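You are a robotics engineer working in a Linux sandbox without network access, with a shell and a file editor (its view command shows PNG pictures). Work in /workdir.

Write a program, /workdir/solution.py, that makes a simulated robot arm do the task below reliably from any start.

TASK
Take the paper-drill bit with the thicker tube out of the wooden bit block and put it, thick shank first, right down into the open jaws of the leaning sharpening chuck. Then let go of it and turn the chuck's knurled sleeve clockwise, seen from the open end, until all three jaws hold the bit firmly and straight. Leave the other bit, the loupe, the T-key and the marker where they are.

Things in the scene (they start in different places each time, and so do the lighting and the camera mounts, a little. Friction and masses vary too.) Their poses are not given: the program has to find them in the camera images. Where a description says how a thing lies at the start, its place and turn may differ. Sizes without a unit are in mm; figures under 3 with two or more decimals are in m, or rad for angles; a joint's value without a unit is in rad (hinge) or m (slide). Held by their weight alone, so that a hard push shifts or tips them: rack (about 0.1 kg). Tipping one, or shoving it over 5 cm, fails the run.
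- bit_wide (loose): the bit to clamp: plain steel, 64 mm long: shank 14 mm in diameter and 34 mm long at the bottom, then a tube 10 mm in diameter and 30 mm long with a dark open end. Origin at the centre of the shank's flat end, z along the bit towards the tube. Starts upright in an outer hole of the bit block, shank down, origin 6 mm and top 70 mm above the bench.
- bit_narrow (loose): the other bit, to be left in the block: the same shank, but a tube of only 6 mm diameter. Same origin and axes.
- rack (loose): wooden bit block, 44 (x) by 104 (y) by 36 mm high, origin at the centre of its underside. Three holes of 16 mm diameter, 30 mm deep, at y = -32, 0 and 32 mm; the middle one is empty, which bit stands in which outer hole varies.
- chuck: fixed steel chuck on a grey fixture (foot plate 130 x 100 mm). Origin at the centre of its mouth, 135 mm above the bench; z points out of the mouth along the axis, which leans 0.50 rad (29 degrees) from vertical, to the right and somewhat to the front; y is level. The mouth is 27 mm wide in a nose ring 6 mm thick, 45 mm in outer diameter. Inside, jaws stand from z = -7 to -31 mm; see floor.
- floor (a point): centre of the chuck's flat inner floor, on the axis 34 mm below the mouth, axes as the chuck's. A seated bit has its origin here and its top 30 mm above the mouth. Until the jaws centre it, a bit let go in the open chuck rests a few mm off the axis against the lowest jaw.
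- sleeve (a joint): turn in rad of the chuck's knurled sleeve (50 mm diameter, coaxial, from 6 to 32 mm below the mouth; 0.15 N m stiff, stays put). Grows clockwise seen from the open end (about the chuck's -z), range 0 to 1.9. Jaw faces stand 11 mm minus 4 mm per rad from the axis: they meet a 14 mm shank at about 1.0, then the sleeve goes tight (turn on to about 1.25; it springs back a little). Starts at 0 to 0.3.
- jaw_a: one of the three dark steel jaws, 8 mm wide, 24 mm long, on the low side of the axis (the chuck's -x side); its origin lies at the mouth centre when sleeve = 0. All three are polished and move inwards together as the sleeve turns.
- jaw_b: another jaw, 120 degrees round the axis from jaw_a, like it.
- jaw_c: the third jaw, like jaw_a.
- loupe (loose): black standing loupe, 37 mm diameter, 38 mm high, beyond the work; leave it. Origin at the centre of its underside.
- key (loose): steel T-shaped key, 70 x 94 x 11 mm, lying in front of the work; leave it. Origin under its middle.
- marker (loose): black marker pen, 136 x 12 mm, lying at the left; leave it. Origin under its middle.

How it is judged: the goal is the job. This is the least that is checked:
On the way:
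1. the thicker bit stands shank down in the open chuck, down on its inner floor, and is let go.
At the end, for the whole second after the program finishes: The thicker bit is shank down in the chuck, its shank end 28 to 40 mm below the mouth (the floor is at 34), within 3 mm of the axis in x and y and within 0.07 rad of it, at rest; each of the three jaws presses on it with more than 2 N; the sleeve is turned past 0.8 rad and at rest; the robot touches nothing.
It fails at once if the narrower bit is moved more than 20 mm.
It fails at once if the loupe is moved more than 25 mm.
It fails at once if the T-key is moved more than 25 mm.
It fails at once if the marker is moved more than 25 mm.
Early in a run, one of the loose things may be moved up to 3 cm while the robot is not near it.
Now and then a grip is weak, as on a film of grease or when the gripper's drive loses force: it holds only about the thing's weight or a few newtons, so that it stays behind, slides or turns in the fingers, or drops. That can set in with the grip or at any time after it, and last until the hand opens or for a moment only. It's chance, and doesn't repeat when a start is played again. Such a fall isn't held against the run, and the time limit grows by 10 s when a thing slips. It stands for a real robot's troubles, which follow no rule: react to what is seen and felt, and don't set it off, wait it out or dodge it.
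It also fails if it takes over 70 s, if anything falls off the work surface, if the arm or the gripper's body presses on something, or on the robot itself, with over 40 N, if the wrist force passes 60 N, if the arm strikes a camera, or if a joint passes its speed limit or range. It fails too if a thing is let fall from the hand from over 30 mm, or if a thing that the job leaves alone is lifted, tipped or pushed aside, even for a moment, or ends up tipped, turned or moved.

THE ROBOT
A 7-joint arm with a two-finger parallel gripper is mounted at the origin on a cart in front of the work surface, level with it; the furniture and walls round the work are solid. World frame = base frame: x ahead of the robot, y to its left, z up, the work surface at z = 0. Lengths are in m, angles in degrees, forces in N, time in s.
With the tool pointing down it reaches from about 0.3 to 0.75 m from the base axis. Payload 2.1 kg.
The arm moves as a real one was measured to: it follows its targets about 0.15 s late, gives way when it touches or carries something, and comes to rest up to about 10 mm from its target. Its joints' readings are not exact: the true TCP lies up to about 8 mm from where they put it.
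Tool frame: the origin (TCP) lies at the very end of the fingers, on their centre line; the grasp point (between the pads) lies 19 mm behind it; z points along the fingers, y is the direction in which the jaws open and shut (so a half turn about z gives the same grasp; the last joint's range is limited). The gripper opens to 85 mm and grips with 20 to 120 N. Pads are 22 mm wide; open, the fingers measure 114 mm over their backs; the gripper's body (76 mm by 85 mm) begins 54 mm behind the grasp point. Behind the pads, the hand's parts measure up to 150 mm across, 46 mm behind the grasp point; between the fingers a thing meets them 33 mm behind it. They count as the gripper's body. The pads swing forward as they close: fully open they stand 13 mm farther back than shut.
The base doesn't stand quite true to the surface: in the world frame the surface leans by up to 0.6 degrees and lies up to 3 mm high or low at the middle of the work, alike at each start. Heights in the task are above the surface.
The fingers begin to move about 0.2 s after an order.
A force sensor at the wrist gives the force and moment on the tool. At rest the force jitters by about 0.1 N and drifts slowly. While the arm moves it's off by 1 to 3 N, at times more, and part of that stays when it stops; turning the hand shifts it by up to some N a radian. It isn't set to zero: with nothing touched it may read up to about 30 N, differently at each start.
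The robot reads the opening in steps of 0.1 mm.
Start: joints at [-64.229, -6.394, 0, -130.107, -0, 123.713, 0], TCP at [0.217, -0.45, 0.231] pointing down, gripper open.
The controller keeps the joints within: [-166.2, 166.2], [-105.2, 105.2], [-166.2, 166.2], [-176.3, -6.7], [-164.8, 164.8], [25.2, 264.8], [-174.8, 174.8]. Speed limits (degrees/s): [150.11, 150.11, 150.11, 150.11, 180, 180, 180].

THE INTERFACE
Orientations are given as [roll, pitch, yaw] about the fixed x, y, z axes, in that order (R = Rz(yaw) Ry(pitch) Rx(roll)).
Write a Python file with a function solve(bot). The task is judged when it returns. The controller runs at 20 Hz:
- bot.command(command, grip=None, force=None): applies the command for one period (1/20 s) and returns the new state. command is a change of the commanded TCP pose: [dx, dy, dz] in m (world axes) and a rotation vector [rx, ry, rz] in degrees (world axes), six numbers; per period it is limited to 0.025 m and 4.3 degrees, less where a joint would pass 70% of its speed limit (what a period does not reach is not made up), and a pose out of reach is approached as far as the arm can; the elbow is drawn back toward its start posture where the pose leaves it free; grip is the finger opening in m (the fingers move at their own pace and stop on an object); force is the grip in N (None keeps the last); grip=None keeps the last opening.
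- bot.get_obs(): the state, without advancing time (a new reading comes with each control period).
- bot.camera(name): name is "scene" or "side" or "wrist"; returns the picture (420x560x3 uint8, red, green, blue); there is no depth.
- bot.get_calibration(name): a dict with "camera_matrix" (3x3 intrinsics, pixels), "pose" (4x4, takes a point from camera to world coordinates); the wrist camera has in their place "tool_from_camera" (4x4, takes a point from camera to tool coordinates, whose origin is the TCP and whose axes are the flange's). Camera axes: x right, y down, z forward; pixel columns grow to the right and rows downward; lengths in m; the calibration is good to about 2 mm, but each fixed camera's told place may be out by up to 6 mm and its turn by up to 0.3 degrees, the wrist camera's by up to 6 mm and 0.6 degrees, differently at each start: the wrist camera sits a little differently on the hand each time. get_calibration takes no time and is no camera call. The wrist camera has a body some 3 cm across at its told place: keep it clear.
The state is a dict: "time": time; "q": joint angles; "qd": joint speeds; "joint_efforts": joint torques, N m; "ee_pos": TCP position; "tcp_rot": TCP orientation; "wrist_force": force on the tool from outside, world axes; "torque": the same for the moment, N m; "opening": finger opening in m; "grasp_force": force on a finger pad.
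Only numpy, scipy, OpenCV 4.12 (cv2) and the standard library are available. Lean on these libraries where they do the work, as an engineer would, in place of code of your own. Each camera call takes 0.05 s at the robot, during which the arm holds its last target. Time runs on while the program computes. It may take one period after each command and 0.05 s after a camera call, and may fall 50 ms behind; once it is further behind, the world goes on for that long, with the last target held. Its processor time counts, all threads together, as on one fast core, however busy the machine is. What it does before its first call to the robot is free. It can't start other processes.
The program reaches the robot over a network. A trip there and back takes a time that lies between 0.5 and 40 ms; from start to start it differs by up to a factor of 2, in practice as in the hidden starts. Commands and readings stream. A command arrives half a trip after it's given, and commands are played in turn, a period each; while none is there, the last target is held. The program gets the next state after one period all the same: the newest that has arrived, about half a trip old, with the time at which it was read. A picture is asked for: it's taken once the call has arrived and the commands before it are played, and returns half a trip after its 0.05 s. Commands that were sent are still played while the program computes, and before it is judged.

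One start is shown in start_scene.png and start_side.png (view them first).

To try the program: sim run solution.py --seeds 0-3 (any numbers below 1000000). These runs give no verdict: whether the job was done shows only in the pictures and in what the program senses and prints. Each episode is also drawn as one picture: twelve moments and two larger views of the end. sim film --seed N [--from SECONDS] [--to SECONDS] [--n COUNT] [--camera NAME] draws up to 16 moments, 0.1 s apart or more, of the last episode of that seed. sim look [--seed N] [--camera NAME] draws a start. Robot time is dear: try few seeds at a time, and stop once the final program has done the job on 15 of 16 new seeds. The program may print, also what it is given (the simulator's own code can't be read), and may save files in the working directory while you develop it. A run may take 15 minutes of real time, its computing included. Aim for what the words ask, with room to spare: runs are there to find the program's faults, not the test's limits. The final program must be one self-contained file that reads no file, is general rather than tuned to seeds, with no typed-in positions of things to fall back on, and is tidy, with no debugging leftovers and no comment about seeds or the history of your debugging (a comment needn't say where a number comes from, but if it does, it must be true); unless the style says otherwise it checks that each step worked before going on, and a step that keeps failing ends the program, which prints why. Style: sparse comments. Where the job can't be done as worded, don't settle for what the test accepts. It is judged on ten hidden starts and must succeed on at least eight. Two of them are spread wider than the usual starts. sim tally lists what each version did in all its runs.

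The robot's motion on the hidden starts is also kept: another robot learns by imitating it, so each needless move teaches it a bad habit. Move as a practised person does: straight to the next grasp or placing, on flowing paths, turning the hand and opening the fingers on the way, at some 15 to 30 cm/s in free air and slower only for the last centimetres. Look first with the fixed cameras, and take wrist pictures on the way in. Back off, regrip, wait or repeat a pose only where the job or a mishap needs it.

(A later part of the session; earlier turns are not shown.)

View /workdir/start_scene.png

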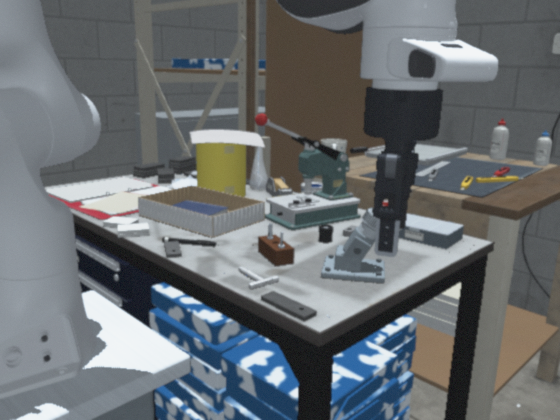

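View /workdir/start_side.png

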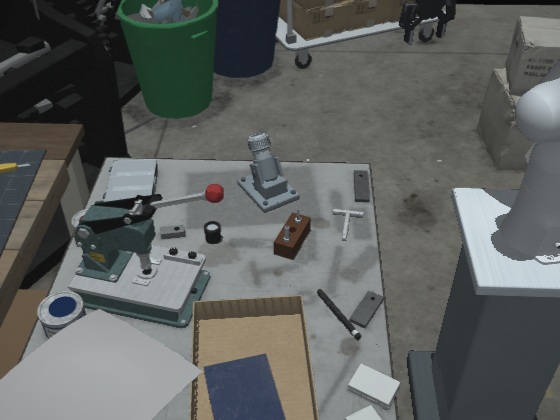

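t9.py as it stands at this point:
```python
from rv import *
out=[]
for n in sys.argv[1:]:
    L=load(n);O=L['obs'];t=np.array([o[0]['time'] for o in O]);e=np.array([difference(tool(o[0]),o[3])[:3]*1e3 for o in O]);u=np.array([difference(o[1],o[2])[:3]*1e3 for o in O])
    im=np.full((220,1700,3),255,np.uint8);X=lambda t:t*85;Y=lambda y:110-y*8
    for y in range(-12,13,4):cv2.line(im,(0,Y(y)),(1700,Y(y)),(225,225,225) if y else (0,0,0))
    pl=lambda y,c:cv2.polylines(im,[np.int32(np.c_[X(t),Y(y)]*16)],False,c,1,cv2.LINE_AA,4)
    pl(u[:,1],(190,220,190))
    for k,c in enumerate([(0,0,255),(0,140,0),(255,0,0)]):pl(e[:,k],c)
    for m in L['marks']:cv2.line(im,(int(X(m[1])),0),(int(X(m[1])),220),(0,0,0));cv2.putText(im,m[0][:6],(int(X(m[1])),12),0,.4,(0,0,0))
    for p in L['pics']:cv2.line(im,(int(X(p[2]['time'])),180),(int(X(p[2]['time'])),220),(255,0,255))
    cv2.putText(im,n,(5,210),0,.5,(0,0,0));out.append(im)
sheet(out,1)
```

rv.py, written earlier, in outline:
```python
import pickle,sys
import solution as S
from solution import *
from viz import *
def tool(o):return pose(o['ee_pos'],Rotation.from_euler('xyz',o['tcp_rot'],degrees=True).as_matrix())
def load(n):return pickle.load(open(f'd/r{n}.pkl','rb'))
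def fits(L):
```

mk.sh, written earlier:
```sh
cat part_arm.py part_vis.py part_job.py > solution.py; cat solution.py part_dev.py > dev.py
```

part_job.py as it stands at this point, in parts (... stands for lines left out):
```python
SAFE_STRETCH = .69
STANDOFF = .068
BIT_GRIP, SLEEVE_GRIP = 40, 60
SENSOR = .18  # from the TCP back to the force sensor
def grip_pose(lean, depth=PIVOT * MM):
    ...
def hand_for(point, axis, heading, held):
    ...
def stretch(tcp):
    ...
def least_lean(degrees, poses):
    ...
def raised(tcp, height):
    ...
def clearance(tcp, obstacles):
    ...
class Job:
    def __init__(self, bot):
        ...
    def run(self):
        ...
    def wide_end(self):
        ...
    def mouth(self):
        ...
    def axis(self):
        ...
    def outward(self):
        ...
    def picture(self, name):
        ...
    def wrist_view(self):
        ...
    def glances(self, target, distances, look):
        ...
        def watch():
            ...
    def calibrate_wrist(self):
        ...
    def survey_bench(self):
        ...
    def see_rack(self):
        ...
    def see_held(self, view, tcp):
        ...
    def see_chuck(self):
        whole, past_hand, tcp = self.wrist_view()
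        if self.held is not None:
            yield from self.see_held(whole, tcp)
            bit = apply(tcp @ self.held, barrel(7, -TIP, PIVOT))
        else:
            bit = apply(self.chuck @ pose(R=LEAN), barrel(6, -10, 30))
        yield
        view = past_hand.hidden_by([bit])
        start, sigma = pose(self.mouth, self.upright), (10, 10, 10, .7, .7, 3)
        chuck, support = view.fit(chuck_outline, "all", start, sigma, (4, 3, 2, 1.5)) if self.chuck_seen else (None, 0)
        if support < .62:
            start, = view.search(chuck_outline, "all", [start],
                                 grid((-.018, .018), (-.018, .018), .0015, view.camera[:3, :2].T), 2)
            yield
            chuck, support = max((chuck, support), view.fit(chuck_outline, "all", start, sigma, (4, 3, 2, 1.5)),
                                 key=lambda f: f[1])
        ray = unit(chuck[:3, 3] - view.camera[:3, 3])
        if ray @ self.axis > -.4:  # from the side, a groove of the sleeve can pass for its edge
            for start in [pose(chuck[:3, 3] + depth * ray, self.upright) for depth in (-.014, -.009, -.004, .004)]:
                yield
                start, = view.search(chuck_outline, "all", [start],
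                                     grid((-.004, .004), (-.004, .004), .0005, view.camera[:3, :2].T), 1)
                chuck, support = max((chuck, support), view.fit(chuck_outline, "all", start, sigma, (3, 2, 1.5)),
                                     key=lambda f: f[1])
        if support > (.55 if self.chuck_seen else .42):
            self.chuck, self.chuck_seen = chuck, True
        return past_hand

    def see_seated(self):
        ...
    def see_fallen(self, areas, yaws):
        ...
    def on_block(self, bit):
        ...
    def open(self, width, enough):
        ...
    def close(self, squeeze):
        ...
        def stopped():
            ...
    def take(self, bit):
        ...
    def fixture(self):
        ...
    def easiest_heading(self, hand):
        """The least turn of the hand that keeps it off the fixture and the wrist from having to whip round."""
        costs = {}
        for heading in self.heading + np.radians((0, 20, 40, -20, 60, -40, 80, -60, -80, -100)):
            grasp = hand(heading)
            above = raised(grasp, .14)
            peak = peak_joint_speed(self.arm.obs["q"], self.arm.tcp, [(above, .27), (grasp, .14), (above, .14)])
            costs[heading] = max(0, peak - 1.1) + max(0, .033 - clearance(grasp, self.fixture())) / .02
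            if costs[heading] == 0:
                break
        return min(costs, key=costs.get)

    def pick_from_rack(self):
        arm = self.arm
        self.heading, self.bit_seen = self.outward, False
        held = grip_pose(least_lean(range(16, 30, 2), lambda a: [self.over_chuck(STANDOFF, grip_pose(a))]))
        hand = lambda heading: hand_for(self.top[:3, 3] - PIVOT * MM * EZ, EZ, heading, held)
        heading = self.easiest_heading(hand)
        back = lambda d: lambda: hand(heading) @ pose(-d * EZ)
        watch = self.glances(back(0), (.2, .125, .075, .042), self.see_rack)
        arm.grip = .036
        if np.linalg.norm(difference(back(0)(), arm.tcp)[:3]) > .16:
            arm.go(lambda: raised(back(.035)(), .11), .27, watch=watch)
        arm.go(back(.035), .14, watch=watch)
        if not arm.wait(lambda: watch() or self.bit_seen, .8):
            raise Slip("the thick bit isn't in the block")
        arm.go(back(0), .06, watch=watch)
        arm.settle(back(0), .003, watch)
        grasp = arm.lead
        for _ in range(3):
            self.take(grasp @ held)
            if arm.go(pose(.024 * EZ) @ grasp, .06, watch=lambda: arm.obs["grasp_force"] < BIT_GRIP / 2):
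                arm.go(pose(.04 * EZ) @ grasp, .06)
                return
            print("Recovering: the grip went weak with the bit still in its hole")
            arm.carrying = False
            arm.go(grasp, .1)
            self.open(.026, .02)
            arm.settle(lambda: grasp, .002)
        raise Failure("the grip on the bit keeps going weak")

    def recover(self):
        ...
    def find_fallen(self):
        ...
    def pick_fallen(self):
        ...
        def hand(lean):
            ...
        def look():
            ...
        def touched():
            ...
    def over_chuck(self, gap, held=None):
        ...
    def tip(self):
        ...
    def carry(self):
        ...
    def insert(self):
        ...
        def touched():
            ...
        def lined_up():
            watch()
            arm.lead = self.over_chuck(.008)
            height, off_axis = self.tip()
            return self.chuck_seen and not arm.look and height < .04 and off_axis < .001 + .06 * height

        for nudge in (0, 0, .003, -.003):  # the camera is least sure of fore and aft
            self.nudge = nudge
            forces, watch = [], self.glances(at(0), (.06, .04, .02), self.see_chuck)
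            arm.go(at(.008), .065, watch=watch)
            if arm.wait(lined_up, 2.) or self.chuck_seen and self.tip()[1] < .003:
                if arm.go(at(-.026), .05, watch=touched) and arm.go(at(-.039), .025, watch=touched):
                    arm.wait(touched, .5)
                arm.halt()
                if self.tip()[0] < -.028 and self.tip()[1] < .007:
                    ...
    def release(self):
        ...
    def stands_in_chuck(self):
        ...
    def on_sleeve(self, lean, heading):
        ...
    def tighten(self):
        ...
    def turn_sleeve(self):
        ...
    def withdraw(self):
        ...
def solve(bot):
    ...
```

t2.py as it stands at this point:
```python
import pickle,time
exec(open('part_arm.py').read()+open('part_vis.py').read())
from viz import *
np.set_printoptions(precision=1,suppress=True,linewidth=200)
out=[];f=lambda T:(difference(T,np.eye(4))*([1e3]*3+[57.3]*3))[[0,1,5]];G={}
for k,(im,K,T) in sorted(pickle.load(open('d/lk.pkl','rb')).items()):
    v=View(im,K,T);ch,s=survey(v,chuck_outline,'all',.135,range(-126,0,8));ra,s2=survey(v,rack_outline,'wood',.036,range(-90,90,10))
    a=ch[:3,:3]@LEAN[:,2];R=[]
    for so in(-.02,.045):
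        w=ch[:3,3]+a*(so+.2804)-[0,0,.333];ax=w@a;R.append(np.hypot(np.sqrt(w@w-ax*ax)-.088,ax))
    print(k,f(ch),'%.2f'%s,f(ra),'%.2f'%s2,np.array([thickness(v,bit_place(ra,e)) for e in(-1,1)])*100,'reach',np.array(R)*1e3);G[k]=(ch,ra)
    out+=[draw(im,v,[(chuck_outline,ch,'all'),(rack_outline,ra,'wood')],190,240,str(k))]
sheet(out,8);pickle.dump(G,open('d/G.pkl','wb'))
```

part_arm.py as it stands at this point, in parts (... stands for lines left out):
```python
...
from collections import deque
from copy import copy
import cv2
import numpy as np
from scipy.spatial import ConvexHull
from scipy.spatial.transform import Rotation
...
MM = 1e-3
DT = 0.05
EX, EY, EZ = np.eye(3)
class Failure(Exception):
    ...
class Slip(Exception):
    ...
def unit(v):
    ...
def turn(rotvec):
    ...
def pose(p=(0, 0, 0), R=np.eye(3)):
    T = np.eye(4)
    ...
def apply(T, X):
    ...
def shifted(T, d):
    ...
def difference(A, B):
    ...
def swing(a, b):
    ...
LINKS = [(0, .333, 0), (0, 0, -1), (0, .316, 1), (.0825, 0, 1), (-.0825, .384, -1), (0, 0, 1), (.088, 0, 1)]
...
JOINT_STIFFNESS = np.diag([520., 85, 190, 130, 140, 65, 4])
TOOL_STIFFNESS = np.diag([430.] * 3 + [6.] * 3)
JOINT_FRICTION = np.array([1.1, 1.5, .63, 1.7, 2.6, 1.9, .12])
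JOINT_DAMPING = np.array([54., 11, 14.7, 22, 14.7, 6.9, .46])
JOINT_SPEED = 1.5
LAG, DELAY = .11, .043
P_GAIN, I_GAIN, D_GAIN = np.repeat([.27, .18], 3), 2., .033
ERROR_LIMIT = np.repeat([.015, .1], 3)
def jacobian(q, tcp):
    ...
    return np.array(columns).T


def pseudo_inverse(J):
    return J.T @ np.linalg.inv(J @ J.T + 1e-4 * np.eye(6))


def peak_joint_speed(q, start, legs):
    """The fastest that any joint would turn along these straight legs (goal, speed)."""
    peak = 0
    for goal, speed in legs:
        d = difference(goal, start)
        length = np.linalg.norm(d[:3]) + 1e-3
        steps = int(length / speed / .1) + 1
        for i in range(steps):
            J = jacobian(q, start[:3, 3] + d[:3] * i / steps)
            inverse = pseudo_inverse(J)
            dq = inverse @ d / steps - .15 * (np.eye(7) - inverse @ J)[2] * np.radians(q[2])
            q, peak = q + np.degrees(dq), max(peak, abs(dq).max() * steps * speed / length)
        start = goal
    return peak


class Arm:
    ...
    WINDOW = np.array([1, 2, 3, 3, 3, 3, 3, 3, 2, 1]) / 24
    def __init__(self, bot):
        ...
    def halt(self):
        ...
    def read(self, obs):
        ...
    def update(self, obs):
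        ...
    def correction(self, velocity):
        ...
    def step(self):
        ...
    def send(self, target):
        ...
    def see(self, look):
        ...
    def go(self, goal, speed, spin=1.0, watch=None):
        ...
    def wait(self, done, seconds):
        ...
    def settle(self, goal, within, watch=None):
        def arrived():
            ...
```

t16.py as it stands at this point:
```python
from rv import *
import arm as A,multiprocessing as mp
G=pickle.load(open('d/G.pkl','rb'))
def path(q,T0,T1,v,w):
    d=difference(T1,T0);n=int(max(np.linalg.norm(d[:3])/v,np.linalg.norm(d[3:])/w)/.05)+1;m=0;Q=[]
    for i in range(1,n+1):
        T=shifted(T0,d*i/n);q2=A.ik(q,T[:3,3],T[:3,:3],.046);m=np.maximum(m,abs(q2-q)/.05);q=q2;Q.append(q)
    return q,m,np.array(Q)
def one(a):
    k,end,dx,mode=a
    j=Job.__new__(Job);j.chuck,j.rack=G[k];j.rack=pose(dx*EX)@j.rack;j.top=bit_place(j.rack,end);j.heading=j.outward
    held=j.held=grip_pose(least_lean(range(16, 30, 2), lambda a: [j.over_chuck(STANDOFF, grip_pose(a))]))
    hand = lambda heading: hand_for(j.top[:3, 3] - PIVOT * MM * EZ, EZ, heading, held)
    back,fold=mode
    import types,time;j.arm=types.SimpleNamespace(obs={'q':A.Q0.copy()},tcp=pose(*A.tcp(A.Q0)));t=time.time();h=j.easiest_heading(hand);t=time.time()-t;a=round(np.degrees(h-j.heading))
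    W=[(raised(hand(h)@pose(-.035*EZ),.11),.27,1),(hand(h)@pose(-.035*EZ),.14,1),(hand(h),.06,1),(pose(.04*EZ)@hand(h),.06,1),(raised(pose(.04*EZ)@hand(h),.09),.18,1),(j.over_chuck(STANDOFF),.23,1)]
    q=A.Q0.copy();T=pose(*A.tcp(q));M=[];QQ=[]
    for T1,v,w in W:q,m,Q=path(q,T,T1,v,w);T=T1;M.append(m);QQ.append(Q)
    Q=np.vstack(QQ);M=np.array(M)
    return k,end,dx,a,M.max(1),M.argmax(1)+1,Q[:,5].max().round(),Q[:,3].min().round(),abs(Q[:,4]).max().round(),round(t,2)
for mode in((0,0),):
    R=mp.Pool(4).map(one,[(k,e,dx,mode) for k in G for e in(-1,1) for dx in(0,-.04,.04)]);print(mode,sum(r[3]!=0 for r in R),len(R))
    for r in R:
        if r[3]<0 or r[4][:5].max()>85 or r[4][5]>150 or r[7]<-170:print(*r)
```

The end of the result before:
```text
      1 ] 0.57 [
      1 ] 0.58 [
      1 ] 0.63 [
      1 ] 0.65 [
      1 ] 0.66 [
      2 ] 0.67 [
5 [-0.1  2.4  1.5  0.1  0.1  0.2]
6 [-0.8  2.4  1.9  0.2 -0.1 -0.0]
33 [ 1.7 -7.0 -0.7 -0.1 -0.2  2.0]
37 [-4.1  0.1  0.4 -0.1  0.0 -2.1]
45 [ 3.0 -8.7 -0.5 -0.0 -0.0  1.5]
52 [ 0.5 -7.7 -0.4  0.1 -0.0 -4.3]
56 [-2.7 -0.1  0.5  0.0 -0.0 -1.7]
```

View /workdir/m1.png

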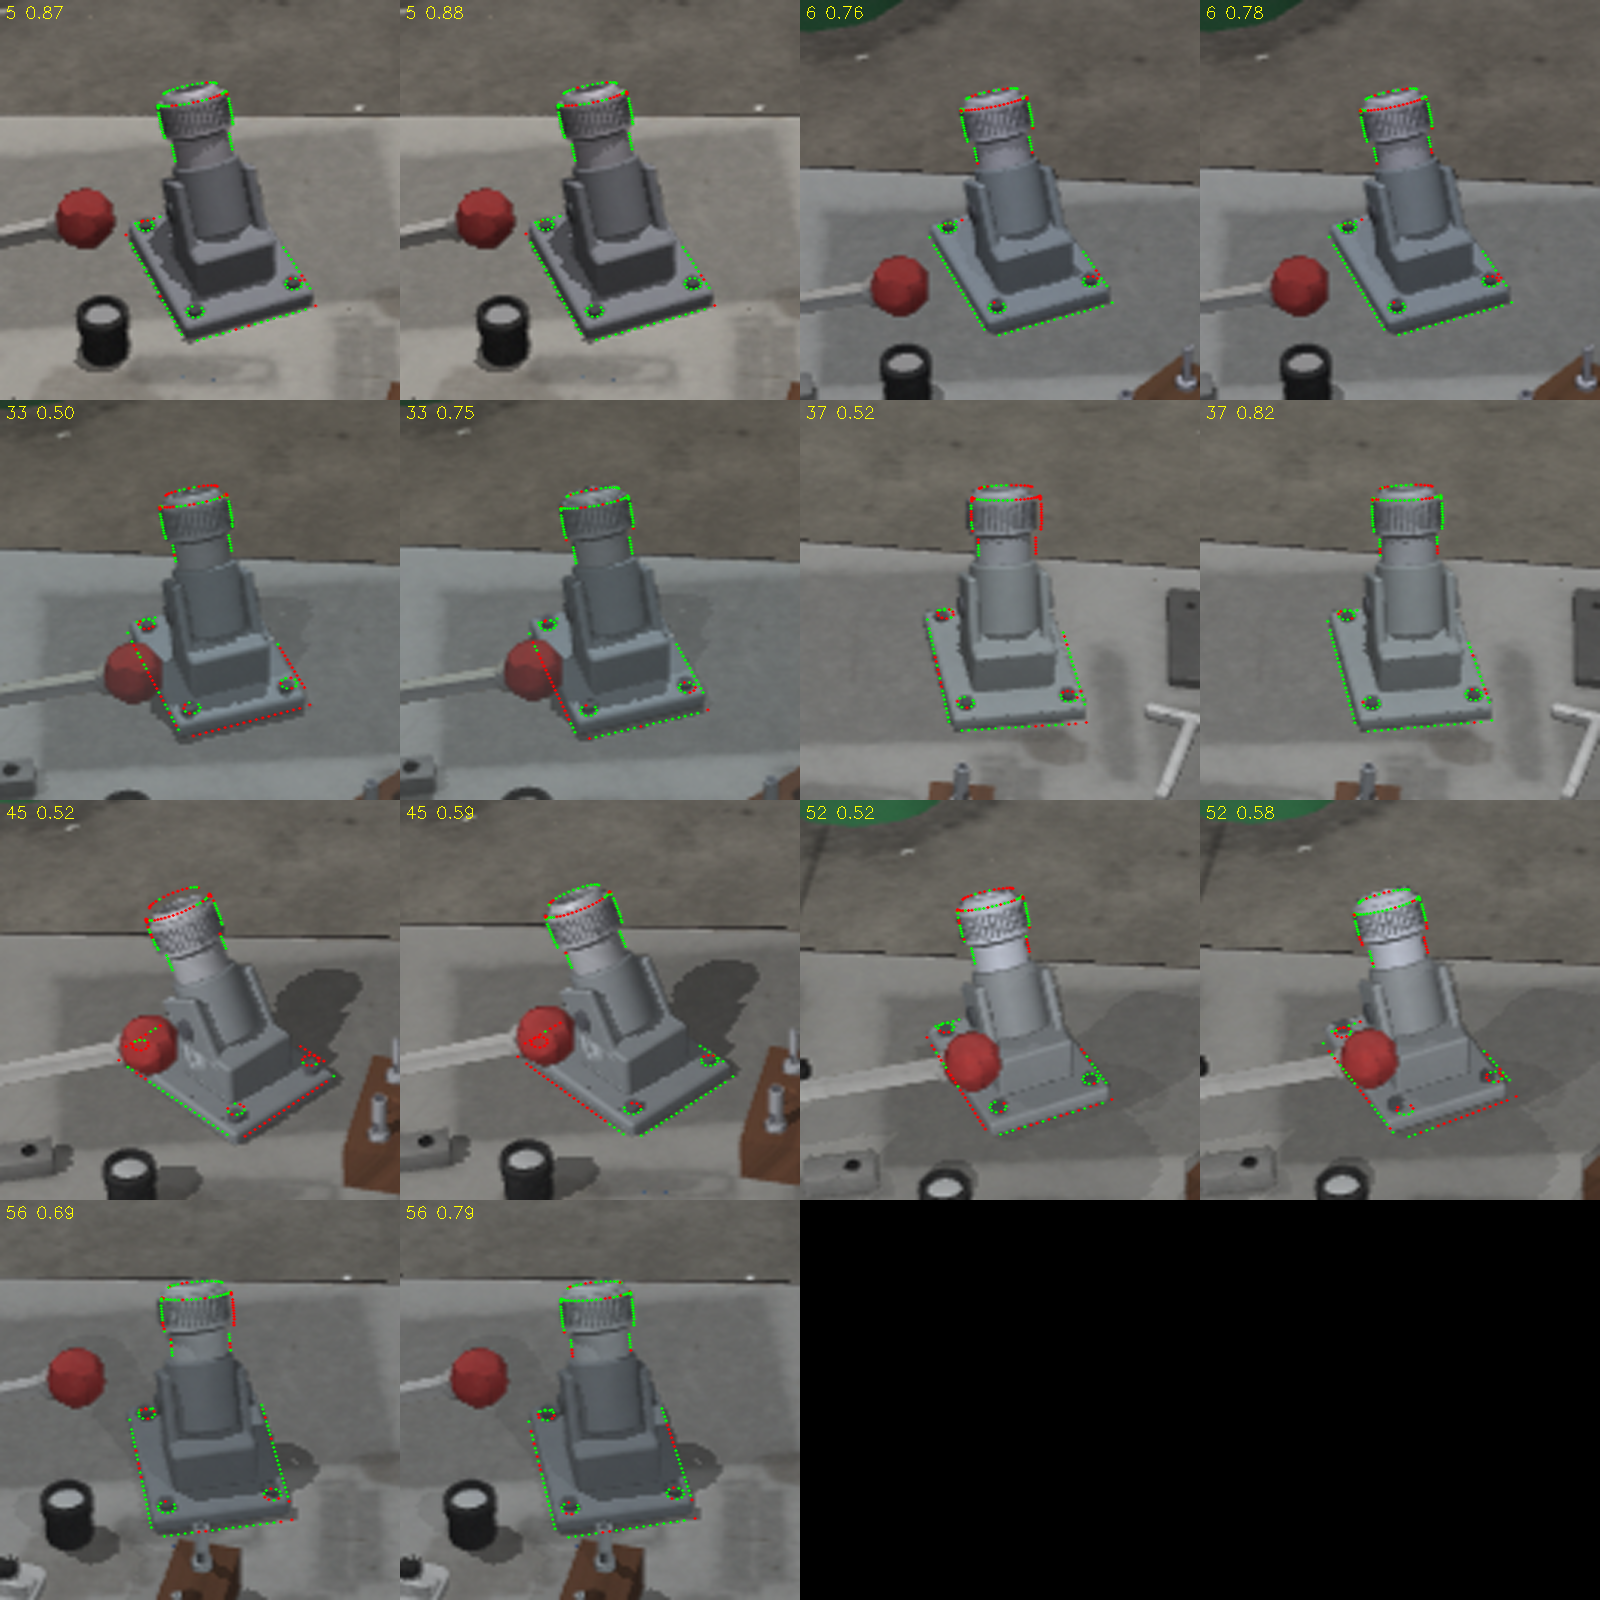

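```bash
cd /workdir && python3 - <<'E'
s=open('part_job.py').read()
def R(a,b):
    global s
    assert s.count(a)==1,a
    s=s.replace(a,b)
R('''            start, = view.search(chuck_outline, "all", [start],
                                 grid((-.018''','''            start, = view.search(chuck_outline, "all", yawed(start, (-4, 0, 4)),
                                 grid((-.018''')
R('''            self.chuck, self.chuck_seen = chuck, True
''','''            self.chuck, self.chuck_seen = chuck, True
            if support > .62 and ray @ self.axis < -.4:
                self.upright = swing(chuck[:3, 2], EZ) @ chuck[:3, :3]
''')
open('part_job.py','w').write(s)
E
sh mk.sh; sim run dev.py --seeds 45,52,57,15
```

```text
seed 45: ran (17.12 s, 1.08 s of it while the program computed)
  peaks (forces smoothed over 0.04 s; joint_speed as a share of its limit): {'wrist_N': 11.36, 'joint_speed': 0.56}
  printed:
    tip -32.4 0.6
    turned 1.14 True
    Done: the bit is clamped.
    off 0.001369898181285463 log 491104 pick_from_rack@0.2 close@5.1 carry@6.2 insert@7.9 release@10.9 tighten@11.1 close@12.0 turn_sleeve@12.4 withdraw@14.7
seed 52: ran (16.83 s, 1.05 s of it while the program computed)
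  peaks (forces smoothed over 0.04 s; joint_speed as a share of its limit): {'wrist_N': 12.23, 'joint_speed': 0.5}
  printed:
    tip -31.2 1.0
    turned 1.19 True
    Done: the bit is clamped.
    off 0.0017366320523872188 log 254191 pick_from_rack@0.2 close@5.0 carry@6.1 insert@8.0 release@10.5 tighten@10.7 close@11.6 turn_sleeve@12.0 withdraw@14.4
seed 57: ran (18.77 s, 1.29 s of it while the program computed)
  peaks (forces smoothed over 0.04 s; joint_speed as a share of its limit): {'wrist_N': 12.53, 'joint_speed': 0.65}
  printed:
    tip -30.5 0.7
    turned 1.11 True
    Done: the bit is clamped.
    off 0.001893239229042313 log 120372 pick_from_rack@0.2 close@6.5 carry@7.7 insert@10.1 release@12.6 tighten@12.8 close@13.8 turn_sleeve@14.2 withdraw@16.4
seed 15: ran (17.88 s, 1.05 s of it while the program computed)
  peaks (forces smoothed over 0.04 s; joint_speed as a share of its limit): {'wrist_N': 9.99, 'joint_speed': 0.33}
  printed:
    tip -34.7 0.2
    turned 1.08 True
    Done: the bit is clamped.
    off 0.0007682379881335239 log 161798 pick_from_rack@0.2 close@5.2 carry@6.4 insert@8.4 release@11.7 tighten@12.0 close@12.9 turn_sleeve@13.3 withdraw@15.5
seed 15 drawn, picture: /workdir/pics/film_27_15.png
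seed 45 drawn, picture: /workdir/pics/film_27_45.png
seed 52 drawn, picture: /workdir/pics/film_27_52.png
seed 57 drawn, picture: /workdir/pics/film_27_57.png
4 run
```

```bash
cd /workdir && python3 t8.py 491104 254191 120372 161798 | head -4; for n in 120372 254191; do python3 rv.py $n | grep -v -e rack_out -e lambda; done; python3 rv.py 120372 11.4 13.0; python3 t9.py 491104 254191 120372 161798; sim tally | tail -8
```

View /workdir/m1.png

```text
491104 pic lat 50  3.3:100ms/v28/e4 3.8:108ms/v13/e4 4.2:100ms/v13/e2 4.5:108ms/v10/e2 7.6:100ms/v23/e3 8.0:108ms/v22/e7 8.8:100ms/v10/e4 9.1:108ms/v3/e2 15.6:100ms/v4/e1
254191 pic lat 50  3.1:100ms/v25/e4 3.7:100ms/v13/e3 4.1:108ms/v14/e3 4.4:100ms/v8/e1 7.7:100ms/v23/e3 8.1:108ms/v21/e7 8.9:100ms/v9/e3 9.2:100ms/v5/e4 15.3:108ms/v4/e1
120372 pic lat 58  3.5:108ms/v29/e5 4.1:100ms/v13/e14 4.8:100ms/v3/e34 5.3:100ms/v11/e21 9.8:108ms/v23/e7 10.2:100ms/v18/e8 10.9:100ms/v8/e3 11.2:100ms/v4/e1 17.3:108ms/v4/e1
161798 pic lat 50  3.4:100ms/v28/e5 4.0:108ms/v13/e3 4.3:100ms/v12/e3 4.6:100ms/v7/e3 8.1:108ms/v23/e3 8.5:100ms/v23/e5 9.3:108ms/v9/e2 9.5:100ms/v3/e3 16.4:100ms/v4/e0
0.11 chuck_outline          [ 690.2 -182.2  134.4   -0.1   -0.0  -52.9] 0.85
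3.54 standing_bit_outline   [531.6  64.2  74.0  -0.2  -0.0  14.4] 0.73
4.10 standing_bit_outline   [531.0  68.9  75.3   0.0  -0.5  14.7] 0.70
4.75 standing_bit_outline   [530.2  69.1  74.9   0.2  -0.4  14.8] 0.63
5.35 standing_bit_outline   [529.6  70.1  75.4   0.1  -0.4  14.6] 0.70
9.85 bit_outline            [ -0.6  -0.0  -8.9   0.4 -26.7   0.1] 0.80
9.85 chuck_outline          [ 688.7 -169.1  139.0   -0.7   -0.2  -54.0] 0.78
10.16 bit_outline            [ -0.6  -0.0  -8.6   0.4 -26.6   0.1] 0.79
10.16 chuck_outline          [ 688.9 -170.1  139.6   -0.0   -0.6  -54.1] 0.82
10.91 bit_outline            [ -0.4  -0.0  -8.5   0.4 -26.8   0.1] 0.81
10.91 chuck_outline          [ 688.8 -170.2  139.5   -0.2   -0.7  -54.3] 0.84
11.21 bit_outline            [ -0.5  -0.0  -8.7   0.4 -27.2   0.1] 0.73
11.21 chuck_outline          [ 689.8 -168.6  137.3   -0.3   -0.1  -54.1] 0.63
17.26 chuck_outline          [ 688.6 -173.4  139.6   -1.1   -1.0  -54.0] 0.83
17.26 standing_bit_outline   [ 698.0 -184.8  164.3   12.6   26.6  -52.9] 0.71
0.12 chuck_outline          [ 706.6 -152.7  133.8   -0.0   -0.1  -60.2] 0.65
3.11 standing_bit_outline   [487.0 -14.4  72.1  -0.2   0.0 -32.9] 0.53
3.66 standing_bit_outline   [484.4 -13.5  74.9  -0.0   0.1 -32.7] 0.68
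4.06 standing_bit_outline   [484.9 -12.6  75.2  -0.1  -0.0 -32.6] 0.71
4.37 standing_bit_outline   [484.9 -12.4  75.3  -0.2   0.1 -32.6] 0.71
7.72 bit_outline            [  0.4   0.0  -9.7   0.2 -23.1   0.1] 0.78
7.72 chuck_outline          [ 708.5 -144.2  139.7   -0.3   -0.1  -60.7] 0.74
8.07 bit_outline            [  0.5   0.0  -9.5   0.3 -23.3   0.1] 0.72
8.07 chuck_outline          [ 709.0 -143.2  137.9   -0.5    0.2  -61.0] 0.73
8.93 bit_outline            [  0.5   0.1  -9.3   0.3 -23.7   0.1] 0.69
8.93 chuck_outline          [ 708.9 -142.5  137.8   -0.4    0.1  -61.1] 0.70
9.22 bit_outline            [  0.5   0.1  -9.4   0.3 -23.3   0.1] 0.70
9.22 chuck_outline          [ 709.0 -142.4  137.8   -0.3    0.0  -61.3] 0.66
15.32 chuck_outline          [ 707.9 -147.0  138.1   -1.0   -0.4  -61.0] 0.79
15.32 standing_bit_outline   [ 716.0 -159.5  162.8   14.2   26.0  -59.8] 0.63
11.41 [ 709.3 -190.8  188.2] h55.3 err [ 1.0  0.3  0.3  0.0 -0.1  0.4] F [ 0.7 -0.1 -1.2] Fa -0.9 M -0.25 q7 -39.3 op 8.2 gf 40
11.46 [ 708.9 -190.3  186.9] h53.8 err [ 0.8  0.3 -0.1  0.0 -0.0  0.3] F [ 1.0 -0.6 -1.1] Fa -0.5 M -0.27 q7 -39.2 op 8.2 gf 40
11.51 [ 708.8 -189.9  185.6] h52.5 err [ 0.8  0.3 -0.5  0.1  0.1  0.0] F [ 1.2 -0.8 -1.2] Fa -0.5 M -0.27 q7 -38.9 op 8.2 gf 40
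11.56 [ 708.7 -189.4  184.3] h51.1 err [ 0.8  0.3 -0.8  0.1  0.2 -0.2] F [ 1.1 -0.6 -1.2] Fa -0.5 M -0.27 q7 -38.6 op 8.2 gf 40
11.61 [ 708.6 -188.7  183.0] h49.7 err [ 0.8  0.4 -0.9  0.1  0.2 -0.3] F [ 1.0 -0.6 -1.3] Fa -0.7 M -0.27 q7 -38.4 op 8.2 gf 40
11.66 [ 708.4 -188.0  181.8] h48.3 err [ 0.8  0.5 -0.8  0.1  0.2 -0.4] F [ 1.0 -0.2 -1.2] Fa -0.7 M -0.25 q7 -38.2 op 8.2 gf 40
11.71 [ 708.1 -187.1  180.4] h46.7 err [ 0.8  0.6 -0.5  0.1  0.2 -0.4] F [ 0.8 -0.2 -0.7] Fa -0.4 M -0.26 q7 -38.2 op 8.2 gf 40
11.76 [ 707.7 -186.3  178.9] h44.9 err [ 0.7  0.5 -0.2  0.1  0.1 -0.3] F [ 1.2 -0.4 -0.7] Fa -0.1 M -0.25 q7 -38.2 op 8.2 gf 40
11.81 [ 707.2 -185.5  177.1] h42.9 err [ 0.5  0.4  0.0  0.1  0.1 -0.3] F [ 1.1 -0.4 -0.6] Fa -0.1 M -0.26 q7 -38.2 op 8.2 gf 40
11.86 [ 706.5 -184.7  175.1] h40.7 err [ 0.4  0.2  0.2  0.0  0.1 -0.3] F [ 1.2 -0.4 -0.8] Fa -0.2 M -0.25 q7 -38.2 op 8.2 gf 40
11.91 [ 705.8 -183.9  173.0] h38.3 err [ 0.2  0.1  0.2  0.0  0.1 -0.2] F [ 1.1 -0.6 -0.8] Fa -0.2 M -0.25 q7 -38.2 op 8.2 gf 40
11.96 [ 705.1 -183.0  171.0] h36.0 err [ 0.1 -0.0  0.4  0.0  0.1 -0.2] F [ 1.1 -0.6 -1.0] Fa -0.4 M -0.26 q7 -38.2 op 8.2 gf 40
12.01 [ 704.5 -182.0  168.9] h33.6 err [ 0.2  0.1  0.5  0.0  0.1 -0.2] F [ 1.5 -0.2 -1.1] Fa -0.5 M -0.25 q7 -38.2 op 8.2 gf 40
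12.06 [ 703.9 -180.9  166.7] h31.0 err [ 0.2  0.3  0.4  0.0  0.1 -0.2] F [ 1.0 -0.8 -1.3] Fa -0.6 M -0.26 q7 -38.2 op 8.2 gf 40
12.11 [ 703.3 -179.8  164.4] h28.5 err [ 0.3  0.5  0.3  0.1  0.1 -0.2] F [ 0.9 -0.4 -1.3] Fa -0.7 M -0.26 q7 -38.2 op 8.2 gf 40
12.16 [ 702.7 -178.7  162.2] h25.9 err [ 0.3  0.6  0.1  0.0  0.1 -0.2] F [ 0.7  0.1 -1.4] Fa -1.1 M -0.26 q7 -38.2 op 8.2 gf 40
12.21 [ 702.1 -177.7  160.2] h23.6 err [ 0.4  0.7  0.1  0.0  0.1 -0.2] F [ 1.1 -0.1 -1.4] Fa -0.9 M -0.25 q7 -38.2 op 8.2 gf 40
12.26 [ 701.5 -176.9  158.3] h21.5 err [ 0.4  0.7  0.0  0.0  0.1 -0.2] F [ 1.1 -0.2 -1.4] Fa -0.8 M -0.26 q7 -38.2 op 8.2 gf 40
12.31 [ 700.9 -176.2  156.7] h19.6 err [ 0.4  0.7  0.1  0.0  0.1 -0.2] F [ 0.7 -0.3 -1.4] Fa -0.9 M -0.24 q7 -38.2 op 8.2 gf 40
12.36 [ 700.4 -175.6  155.1] h17.9 err [ 0.3  0.6  0.2  0.0  0.1 -0.2] F [ 0.9 -0.3 -1.1] Fa -0.6 M -0.26 q7 -38.2 op 8.2 gf 40
12.41 [ 699.9 -175.0  153.7] h16.2 err [ 0.3  0.5  0.2  0.1  0.1 -0.2] F [ 0.8 -0.1 -1.1] Fa -0.7 M -0.25 q7 -38.2 op 8.2 gf 40
12.46 [ 699.4 -174.4  152.4] h14.7 err [ 0.2  0.5  0.3  0.1  0.1 -0.1] F [ 0.8 -0.5 -0.8] Fa -0.3 M -0.26 q7 -38.2 op 8.2 gf 40
12.51 [ 699.0 -173.8  151.1] h13.3 err [ 0.2  0.6  0.3  0.1  0.1 -0.1] F [ 1.0 -0.4 -1.3] Fa -0.7 M -0.26 q7 -38.2 op 8.2 gf 40
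12.56 [ 698.7 -173.4  149.9] h11.9 err [ 0.3  0.5  0.3  0.1  0.1 -0.1] F [ 2.4 -1.9  3.8] Fa 4.7 M -0.18 q7 -38.2 op 8.2 gf 40
12.61 [ 699.2 -173.4  149.8] h12.0 err [ 0.6 -0.0 -0.1 -0.0 -0.2 -0.1] F [ 1.2 -1.4  1.4] Fa 2.1 M -0.25 q7 -38.2 op 8.2 gf 40
12.66 [ 699.3 -173.4  149.9] h12.1 err [ 0.6 -0.0 -0.0 -0.1 -0.3 -0.1] F [ 1.2 -1.0  0.2] Fa 0.9 M -0.29 q7 -38.2 op 8.2 gf 40
12.71 [ 699.2 -173.2  150.2] h12.2 err [ 0.5  0.1  0.2 -0.1 -0.3  0.0] F [ 1.0 -0.4 -1.2] Fa -0.6 M -0.27 q7 -38.2 op 8.2 gf 40
12.76 [ 699.1 -172.9  150.3] h12.2 err [ 0.4  0.4  0.4 -0.1 -0.3  0.2] F [ 1.0 -0.4 -0.9] Fa -0.4 M -0.26 q7 -38.2 op 8.2 gf 40
12.81 [ 699.0 -172.6  150.4] h12.2 err [ 0.4  0.8  0.4 -0.0 -0.3  0.2] F [ 1.1 -0.3 -0.3] Fa 0.1 M -0.21 q7 -38.2 op 14.2 gf 0
12.86 [ 699.0 -172.3  150.5] h12.2 err [ 0.3  1.1  0.6  0.0 -0.4  0.3] F [ 0.9 -0.2 -0.2] Fa 0.1 M -0.22 q7 -38.2 op 21.5 gf 0
12.91 [ 699.0 -172.1  150.7] h12.3 err [ 0.4  1.3  0.9  0.1 -0.4  0.3] F [ 1.1 -0.3  0.0] Fa 0.4 M -0.20 q7 -38.1 op 29.0 gf 0
12.96 [ 698.8 -172.1  150.7] h12.2 err [ 0.2  1.2  1.0  0.1 -0.3  0.1] F [ 1.1 -0.3 -0.3] Fa 0.1 M -0.22 q7 -37.7 op 36.4 gf 0
version 10, test_c.py: 1 runs, on seeds 7; peak wrist force 12 N, highest fall 0 mm, largest shift of a thing to be left alone 4 mm
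version 11, test_c.py: 1 runs, on seeds 6; peak wrist force 7 N, highest fall 96 mm, largest shift of a thing to be left alone 3 mm
version 12, test_d.py: 1 runs, on seeds 9; peak wrist force 12 N, highest fall 102 mm, largest shift of a thing to be left alone 2 mm
version 13, test_d.py: 1 runs, on seeds 9; peak wrist force 2 N, highest fall 81 mm, largest shift of a thing to be left alone 4 mm
version 14, test_d.py: 1 runs, on seeds 6; peak wrist force 9 N, highest fall 74 mm, largest shift of a thing to be left alone 2 mm
version 15, test_d.py: 1 runs, on seeds 6; peak wrist force 9 N, highest fall 84 mm, largest shift of a thing to be left alone 2 mm
version 16, dev.py: 4 runs, on seeds 15,45,52,57; peak wrist force 12 N, highest fall 0 mm, largest shift of a thing to be left alone 4 mm
The program as it stands hasn't run.
```

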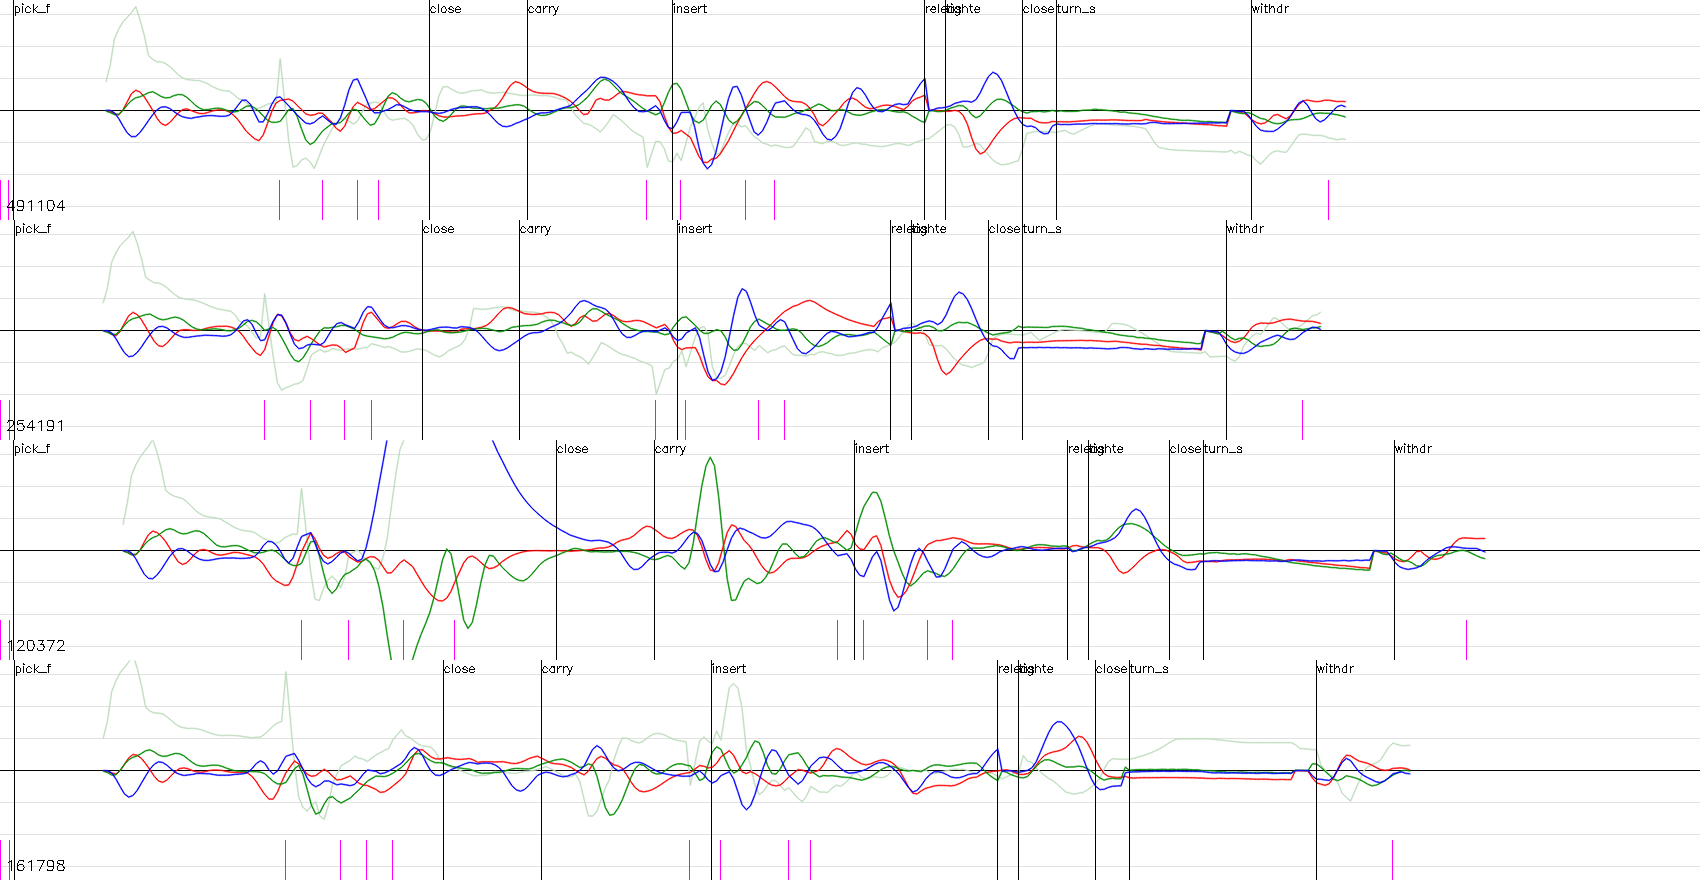

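```bash
cd /workdir && python3 - <<'E'
from rv import *
L=load('120372')
for o,s,r,e,g in L['obs'][::2]:
    if 3<o['time']<6.6 or 7.6<o['time']<8.8:
        T=tool(o);print('%.1f'%o['time'],o['q'],T[:3,3]*1e3,'hd %.0f'%np.degrees(np.arctan2(T[1,2],T[0,2])),np.linalg.svd(jacobian(o['q'],T[:3,3]))[1][-1]*100)
J=L['job'];print(np.degrees(J['heading']))
for n in '491104 254191 120372 161798 098301 656712'.split():
    L=load(n);O=L['obs'];i=[m[2] for m in L['marks'] if m[0]=='carry'][0];T=[tool(o[0]) for o in O[i-14:i+6]]
    print(n,np.array([(apply(t,np.array([0,0,.01]))-apply(T[0],np.array([0,0,.01])))*1e3 for t in T[2::2]]).T,sep='\n')
    print('smin',min(np.linalg.svd(jacobian(o[0]['q'],o[0]['ee_pos']))[1][-1] for o in O[:i+10])*100)
E
```

```text
3.0 [ -31.4  -29.6   10.5 -161.5   17.2  148.4  -11.4] [ 393.9 -150.1  207.1] hd -9 18.36906236762561
3.1 [ -28.3  -29.5   11.5 -162.2   18.3  150.6  -11.7] [ 406.2 -126.7  206.6] hd -7 18.067018358937943
3.2 [ -25.3  -28.6   12.5 -162.4   19.3  153.1  -12.1] [ 418.7 -103.6  204.4] hd -5 17.880526466942513
3.3 [ -22.4  -27.0   13.5 -162.4   20.0  156.0  -12.4] [431.8 -81.4 200.8] hd -4 17.805363030768444
3.4 [ -19.7  -24.9   14.4 -161.8   20.3  158.8  -12.5] [446.6 -59.0 199.0] hd -2 17.962672045474662
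3.5 [ -17.3  -22.6   15.4 -160.4   20.3  161.2  -12.6] [463.5 -35.5 199.9] hd -0 18.348124361007105
3.7 [ -13.9  -18.4   17.0 -158.3   20.3  165.1  -12.7] [485.6   1.9 196.1] hd 3 16.106267688024158
3.8 [ -13.1  -16.0   18.2 -157.5   19.9  167.5  -12.9] [495.0  17.4 190.8] hd 4 14.280500457094869
3.9 [ -12.4  -13.6   19.1 -156.8   18.9  170.3  -13.0] [503.9  30.0 185.6] hd 4 12.317828560910112
4.0 [ -11.8  -11.3   19.8 -156.3   17.6  172.8  -13.0] [510.6  42.0 178.8] hd 5 10.38489004831525
4.1 [ -11.6   -9.0   20.3 -156.3   16.1  175.4  -12.6] [513.2  48.6 168.2] hd 5 8.38190511364949
4.2 [ -15.1   -5.2   23.5 -156.6    9.5  179.5   -7.4] [515.0  54.3 148.4] hd 5 4.786786615801402
4.3 [ -20.9   -3.3   28.2 -156.6    2.5  181.5   -1.8] [516.5  56.1 138.9] hd 4 2.7749483662115932
4.5 [ -29.6   -2.1   34.9 -156.5   -6.2  182.8    5.2] [516.8  54.8 132.2] hd 4 1.5004731006379481
4.5 [ -36.0   -1.3   39.2 -156.5  -13.1  183.4   10.6] [515.8  50.3 127.2] hd 3 0.8896655395898554
4.7 [ -34.3   -0.5   36.4 -156.4  -15.2  184.2   12.1] [516.8  46.7 125.1] hd 4 0.6018499139798047
4.8 [ -27.3    0.0   29.3 -156.2  -15.6  184.6   12.4] [518.2  47.8 123.9] hd 5 0.5504338477376293
4.9 [ -13.8    0.7   16.4 -156.1  -15.8  185.0   13.2] [517.6  54.7 120.4] hd 6 0.7064979842464305
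5.0 [  -5.9    1.2    8.8 -156.0  -15.8  185.3   13.4] [517.3  58.3 117.5] hd 6 0.839799106756289
5.1 [   2.5    2.4    1.0 -155.7  -14.9  186.1   13.4] [518.2  62.2 112.1] hd 7 1.3052989135950888
5.2 [   9.0    4.3   -4.4 -155.2  -12.6  187.2   12.6] [520.2  67.3 103.2] hd 7 2.512335531706178
5.3 [  13.0    6.6   -7.7 -154.4  -10.4  188.6   11.1] [523.9  68.4  93.6] hd 7 4.065055118027119
5.5 [  15.3    9.5  -10.4 -153.3   -8.6  190.5    9.2] [530.6  60.5  82.4] hd 5 5.976367765397527
5.5 [  16.1   10.7  -10.9 -152.8   -7.9  191.3    8.7] [532.9  60.4  77.6] hd 5 6.746924027391573
5.7 [  17.0   11.5  -11.0 -152.6   -6.9  191.9    8.5] [532.9  65.5  73.7] hd 5 7.290120916773659
5.8 [  17.6   12.1  -11.0 -152.5   -6.1  192.4    8.3] [532.4  69.2  70.5] hd 5 7.7078573171937
5.8 [  17.7   12.6  -11.0 -152.4   -5.7  192.8    8.0] [532.8  68.6  67.9] hd 5 8.068373634698986
6.0 [  17.7   13.1  -11.0 -152.3   -5.4  193.2    7.8] [533.6  67.6  65.8] hd 5 8.387168465957195
6.0 [  17.7   13.6  -11.0 -152.1   -5.2  193.5    7.6] [534.0  66.9  63.8] hd 5 8.658865370720443
6.2 [  17.7   13.9  -11.0 -152.1   -5.0  193.8    7.5] [534.3  66.7  62.2] hd 5 8.878806967143417
6.2 [  17.7   14.2  -10.8 -152.0   -4.7  194.0    7.4] [534.5  67.6  61.0] hd 5 9.05102762973878
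6.3 [  17.7   14.4  -10.6 -151.9   -4.4  194.1    7.3] [534.5  68.8  60.0] hd 5 9.182967734092225
6.5 [  17.7   14.6  -10.5 -151.9   -4.2  194.3    7.2] [534.4  69.5  59.1] hd 5 9.288850921068816
6.5 [  17.7   14.7  -10.4 -151.8   -4.0  194.4    7.1] [534.5  69.9  58.4] hd 5 9.37604555905631
7.7 [  16.6   12.2   -8.9 -151.9   -1.7  192.1    4.9] [537.4  69.5  72.7] hd 5 7.724669112138365
7.8 [  16.7   10.9   -9.0 -152.2   -1.2  191.1    4.4] [536.7  69.5  79.2] hd 5 6.84787890842334
7.8 [  17.4    9.7   -9.6 -152.5   -0.6  190.0    3.9] [535.9  69.9  85.4] hd 5 5.976188364771953
8.0 [  20.1    8.2  -12.1 -152.7    0.1  188.8    3.2] [535.6  69.1  93.1] hd 5 4.889563726542314
8.1 [  26.0    6.4  -18.0 -152.9    0.1  187.1    3.1] [535.4  68.1 103.7] hd 4 3.5064187625248073
8.2 [  33.4    4.3  -25.9 -153.2   -3.5  185.2    5.5] [534.3  71.2 115.5] hd 5 2.2870114861891397
8.2 [  37.5    2.0  -30.8 -153.4  -10.6  183.2   11.3] [530.8  78.2 125.6] hd 6 1.9924400280265344
8.3 [  37.8   -0.0  -31.8 -153.6  -15.7  181.3   16.0] [526.4  81.7 132.8] hd 7 2.804729843184718
8.4 [  36.6   -1.7  -31.8 -153.5  -19.2  179.7   18.5] [526.3  76.2 140.8] hd 6 3.846545260702837
8.6 [  35.2   -3.2  -31.8 -153.1  -19.9  178.2   18.2] [530.2  64.2 150.8] hd 5 4.821934428283763
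8.7 [  34.8   -4.4  -31.9 -152.8  -18.6  176.7   16.0] [532.9  57.7 159.0] hd 5 5.642994223500699
8.8 [  35.5   -5.1  -32.4 -152.3  -13.3  175.3   11.0] [535.4  53.2 163.9] hd 6 5.973190251914449
5.2140232847076335
491104
[[ 0.1  0.5  1.3  3.0  4.2  3.7  3.0  2.6  2.1]
 [-0.0 -0.0 -0.0  0.2  0.4  0.2 -0.5 -1.0 -1.1]
 [ 0.0  0.4  1.6  5.0 10.3 16.3 22.6 29.2 37.0]]
smin 8.540199211292608
254191
[[ 0.0  0.2  0.8  2.0  2.7  2.4  1.9  1.8  1.9]
 [ 0.2  0.3  0.2 -0.1  0.2  0.5  0.7  0.7  1.1]
 [-0.0  0.2  1.3  4.5  9.8 16.1 22.6 29.3 37.2]]
smin 11.950179741121572
120372
[[ 0.1  0.7  1.1  1.5  2.4  2.6  1.9  1.1  0.8]
 [-0.0  0.1  0.1 -0.1 -0.4 -0.9 -0.9 -0.5 -1.3]
 [ 0.0  0.4  1.3  3.8  9.1 15.8 22.3 28.5 36.2]]
smin 0.5481710773873187
161798
[[-0.0  0.0 -0.2 -0.1  0.4  0.7  0.2 -0.3 -0.4]
 [ 0.1  0.2  0.5  0.6  0.5  0.9  1.3  1.6  1.7]
 [ 0.0  0.2  0.9  3.9  9.6 16.4 22.6 28.5 36.0]]
smin 7.487670418294967
098301
[[-0.0  0.1  0.3  0.6  1.0  1.0  0.5 -0.0 -0.3]
 [-0.1 -0.2 -0.1  0.8  2.1  1.9  1.1  1.0  1.2]
 [ 0.0  0.2  1.3  4.5 10.0 16.6 23.0 29.1 36.6]]
smin 5.32468130916879
656712
[[ 0.1  0.2  0.8  1.2  2.0  2.3  1.8  1.2  0.8]
 [ 0.0  0.2  1.2  1.0 -0.1 -0.6 -0.4 -0.3 -0.8]
 [-0.1  0.2  1.6  4.8 10.3 16.7 22.9 28.9 36.6]]
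smin 11.472304449418782
```

```bash
cd /workdir && python3 - <<'E'
s=open('part_arm.py').read()
def R(a,b):
    global s
    assert s.count(a)==1,a
    s=s.replace(a,b)
i=s.index('def peak_joint_speed');j=s.index('class Arm')
s=s[:i]+'''def agility(q, poses):
    """The Jacobian's least singular value along straight legs through these poses."""
    least = np.inf
    for start, goal in zip(poses, poses[1:]):
        d = difference(goal, start)
        steps = int(np.linalg.norm(d[:3]) / .02) + 1
        for i in range(steps):
            J = jacobian(q, start[:3, 3] + d[:3] * i / steps)
            inverse = pseudo_inverse(J)
            q = q + np.degrees(inverse @ d / steps) - .15 * (np.eye(7) - inverse @ J)[2] * q[2]
            least = min(least, np.linalg.svd(J, compute_uv=False)[-1])
    return least


'''+s[j:]
open('part_arm.py','w').write(s)
s=open('part_job.py').read()
R('''            peak = peak_joint_speed(self.arm.obs["q"], self.arm.tcp, [(above, .27), (grasp, .14), (above, .14)])
            costs[heading] = max(0, peak - 1.1) + max(0, .033 - clearance(grasp, self.fixture())) / .02
''','''            free = agility(self.arm.obs["q"], [self.arm.tcp, above, grasp, above])
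            costs[heading] = max(0, .08 - free) + 2 * max(0, .033 - clearance(grasp, self.fixture()))
''')
R("keeps it off the fixture and the wrist from having to whip round.","keeps it off the fixture and the arm away from its singular postures.")
R('''        grasp = arm.lead
        for _ in range(3):''','''        grasp = arm.lead
        inward = -.0015 * unit(grasp[:3, 3] * [1, 1, 0])  # the arm drifts outwards as it starts to rise
        for _ in range(3):''')
R("pose(.024 * EZ) @ grasp","pose(.024 * EZ + inward) @ grasp")
R("pose(.04 * EZ) @ grasp, .06)","pose(.04 * EZ + inward / 2) @ grasp, .06)")
R("self.tip()[0] < -.028 and","self.tip()[0] < -.026 and")
open('part_job.py','w').write(s)
s=open('t16.py').read()
s=s.replace("    W=[","    j.top=pose(np.r_[np.random.default_rng(k).uniform(-.013,.013,2),0])@j.top\n    W=[").replace("if r[3]<0 or r[4][:5].max()>85","if r[3]<0 or r[4][:5].max()>65").replace("len(R))","len(R),np.unique([r[3] for r in R if r[2]==0],return_counts=True))")
open('t16.py','w').write(s)
E
sh mk.sh; OMP_NUM_THREADS=1 python3 t16.py
```

```text
multiprocessing.pool.RemoteTraceback: 
"""
Traceback (most recent call last):
  File "/workdir/t16.py", line 12, in one
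    held=j.held=grip_pose(least_lean(range(16, 30, 2), lambda a: [j.over_chuck(STANDOFF, grip_pose(a))]))
                          ~~~~~~~~~~^^^^^^^^^^^^^^^^^^^^^^^^^^^^^^^^^^^^^^^^^^^^^^^^^^^^^^^^^^^^^^^^^^^^
  File "/workdir/solution.py", line 500, in least_lean
    return next((a for a in leans if max(map(stretch, poses(a))) < SAFE_STRETCH), leans[-1])
  File "/workdir/solution.py", line 500, in <genexpr>
    return next((a for a in leans if max(map(stretch, poses(a))) < SAFE_STRETCH), leans[-1])
                                                      ~~~~~^^^
  File "/workdir/t16.py", line 12, in <lambda>
    held=j.held=grip_pose(least_lean(range(16, 30, 2), lambda a: [j.over_chuck(STANDOFF, grip_pose(a))]))
                                                                  ~~~~~~~~~~~~^^^^^^^^^^^^^^^^^^^^^^^^
  File "/workdir/solution.py", line 883, in over_chuck
    return hand_for(pivot, self.axis, self.heading, held @ pose(self.nudge * EX))
                                                                ^^^^^^^^^^
AttributeError: 'Job' object has no attribute 'nudge'
"""

The above exception was the direct cause of the following exception:

Traceback (most recent call last):
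  File "/workdir/t16.py", line 23, in <module>
    R=mp.Pool(4).map(one,[(k,e,dx,mode) for k in G for e in(-1,1) for dx in(0,-.04,.04)]);print(mode,sum(r[3]!=0 for r in R),len(R),np.unique([r[3] for r in R if r[2]==0],return_counts=True))
AttributeError: 'Job' object has no attribute 'nudge'
```

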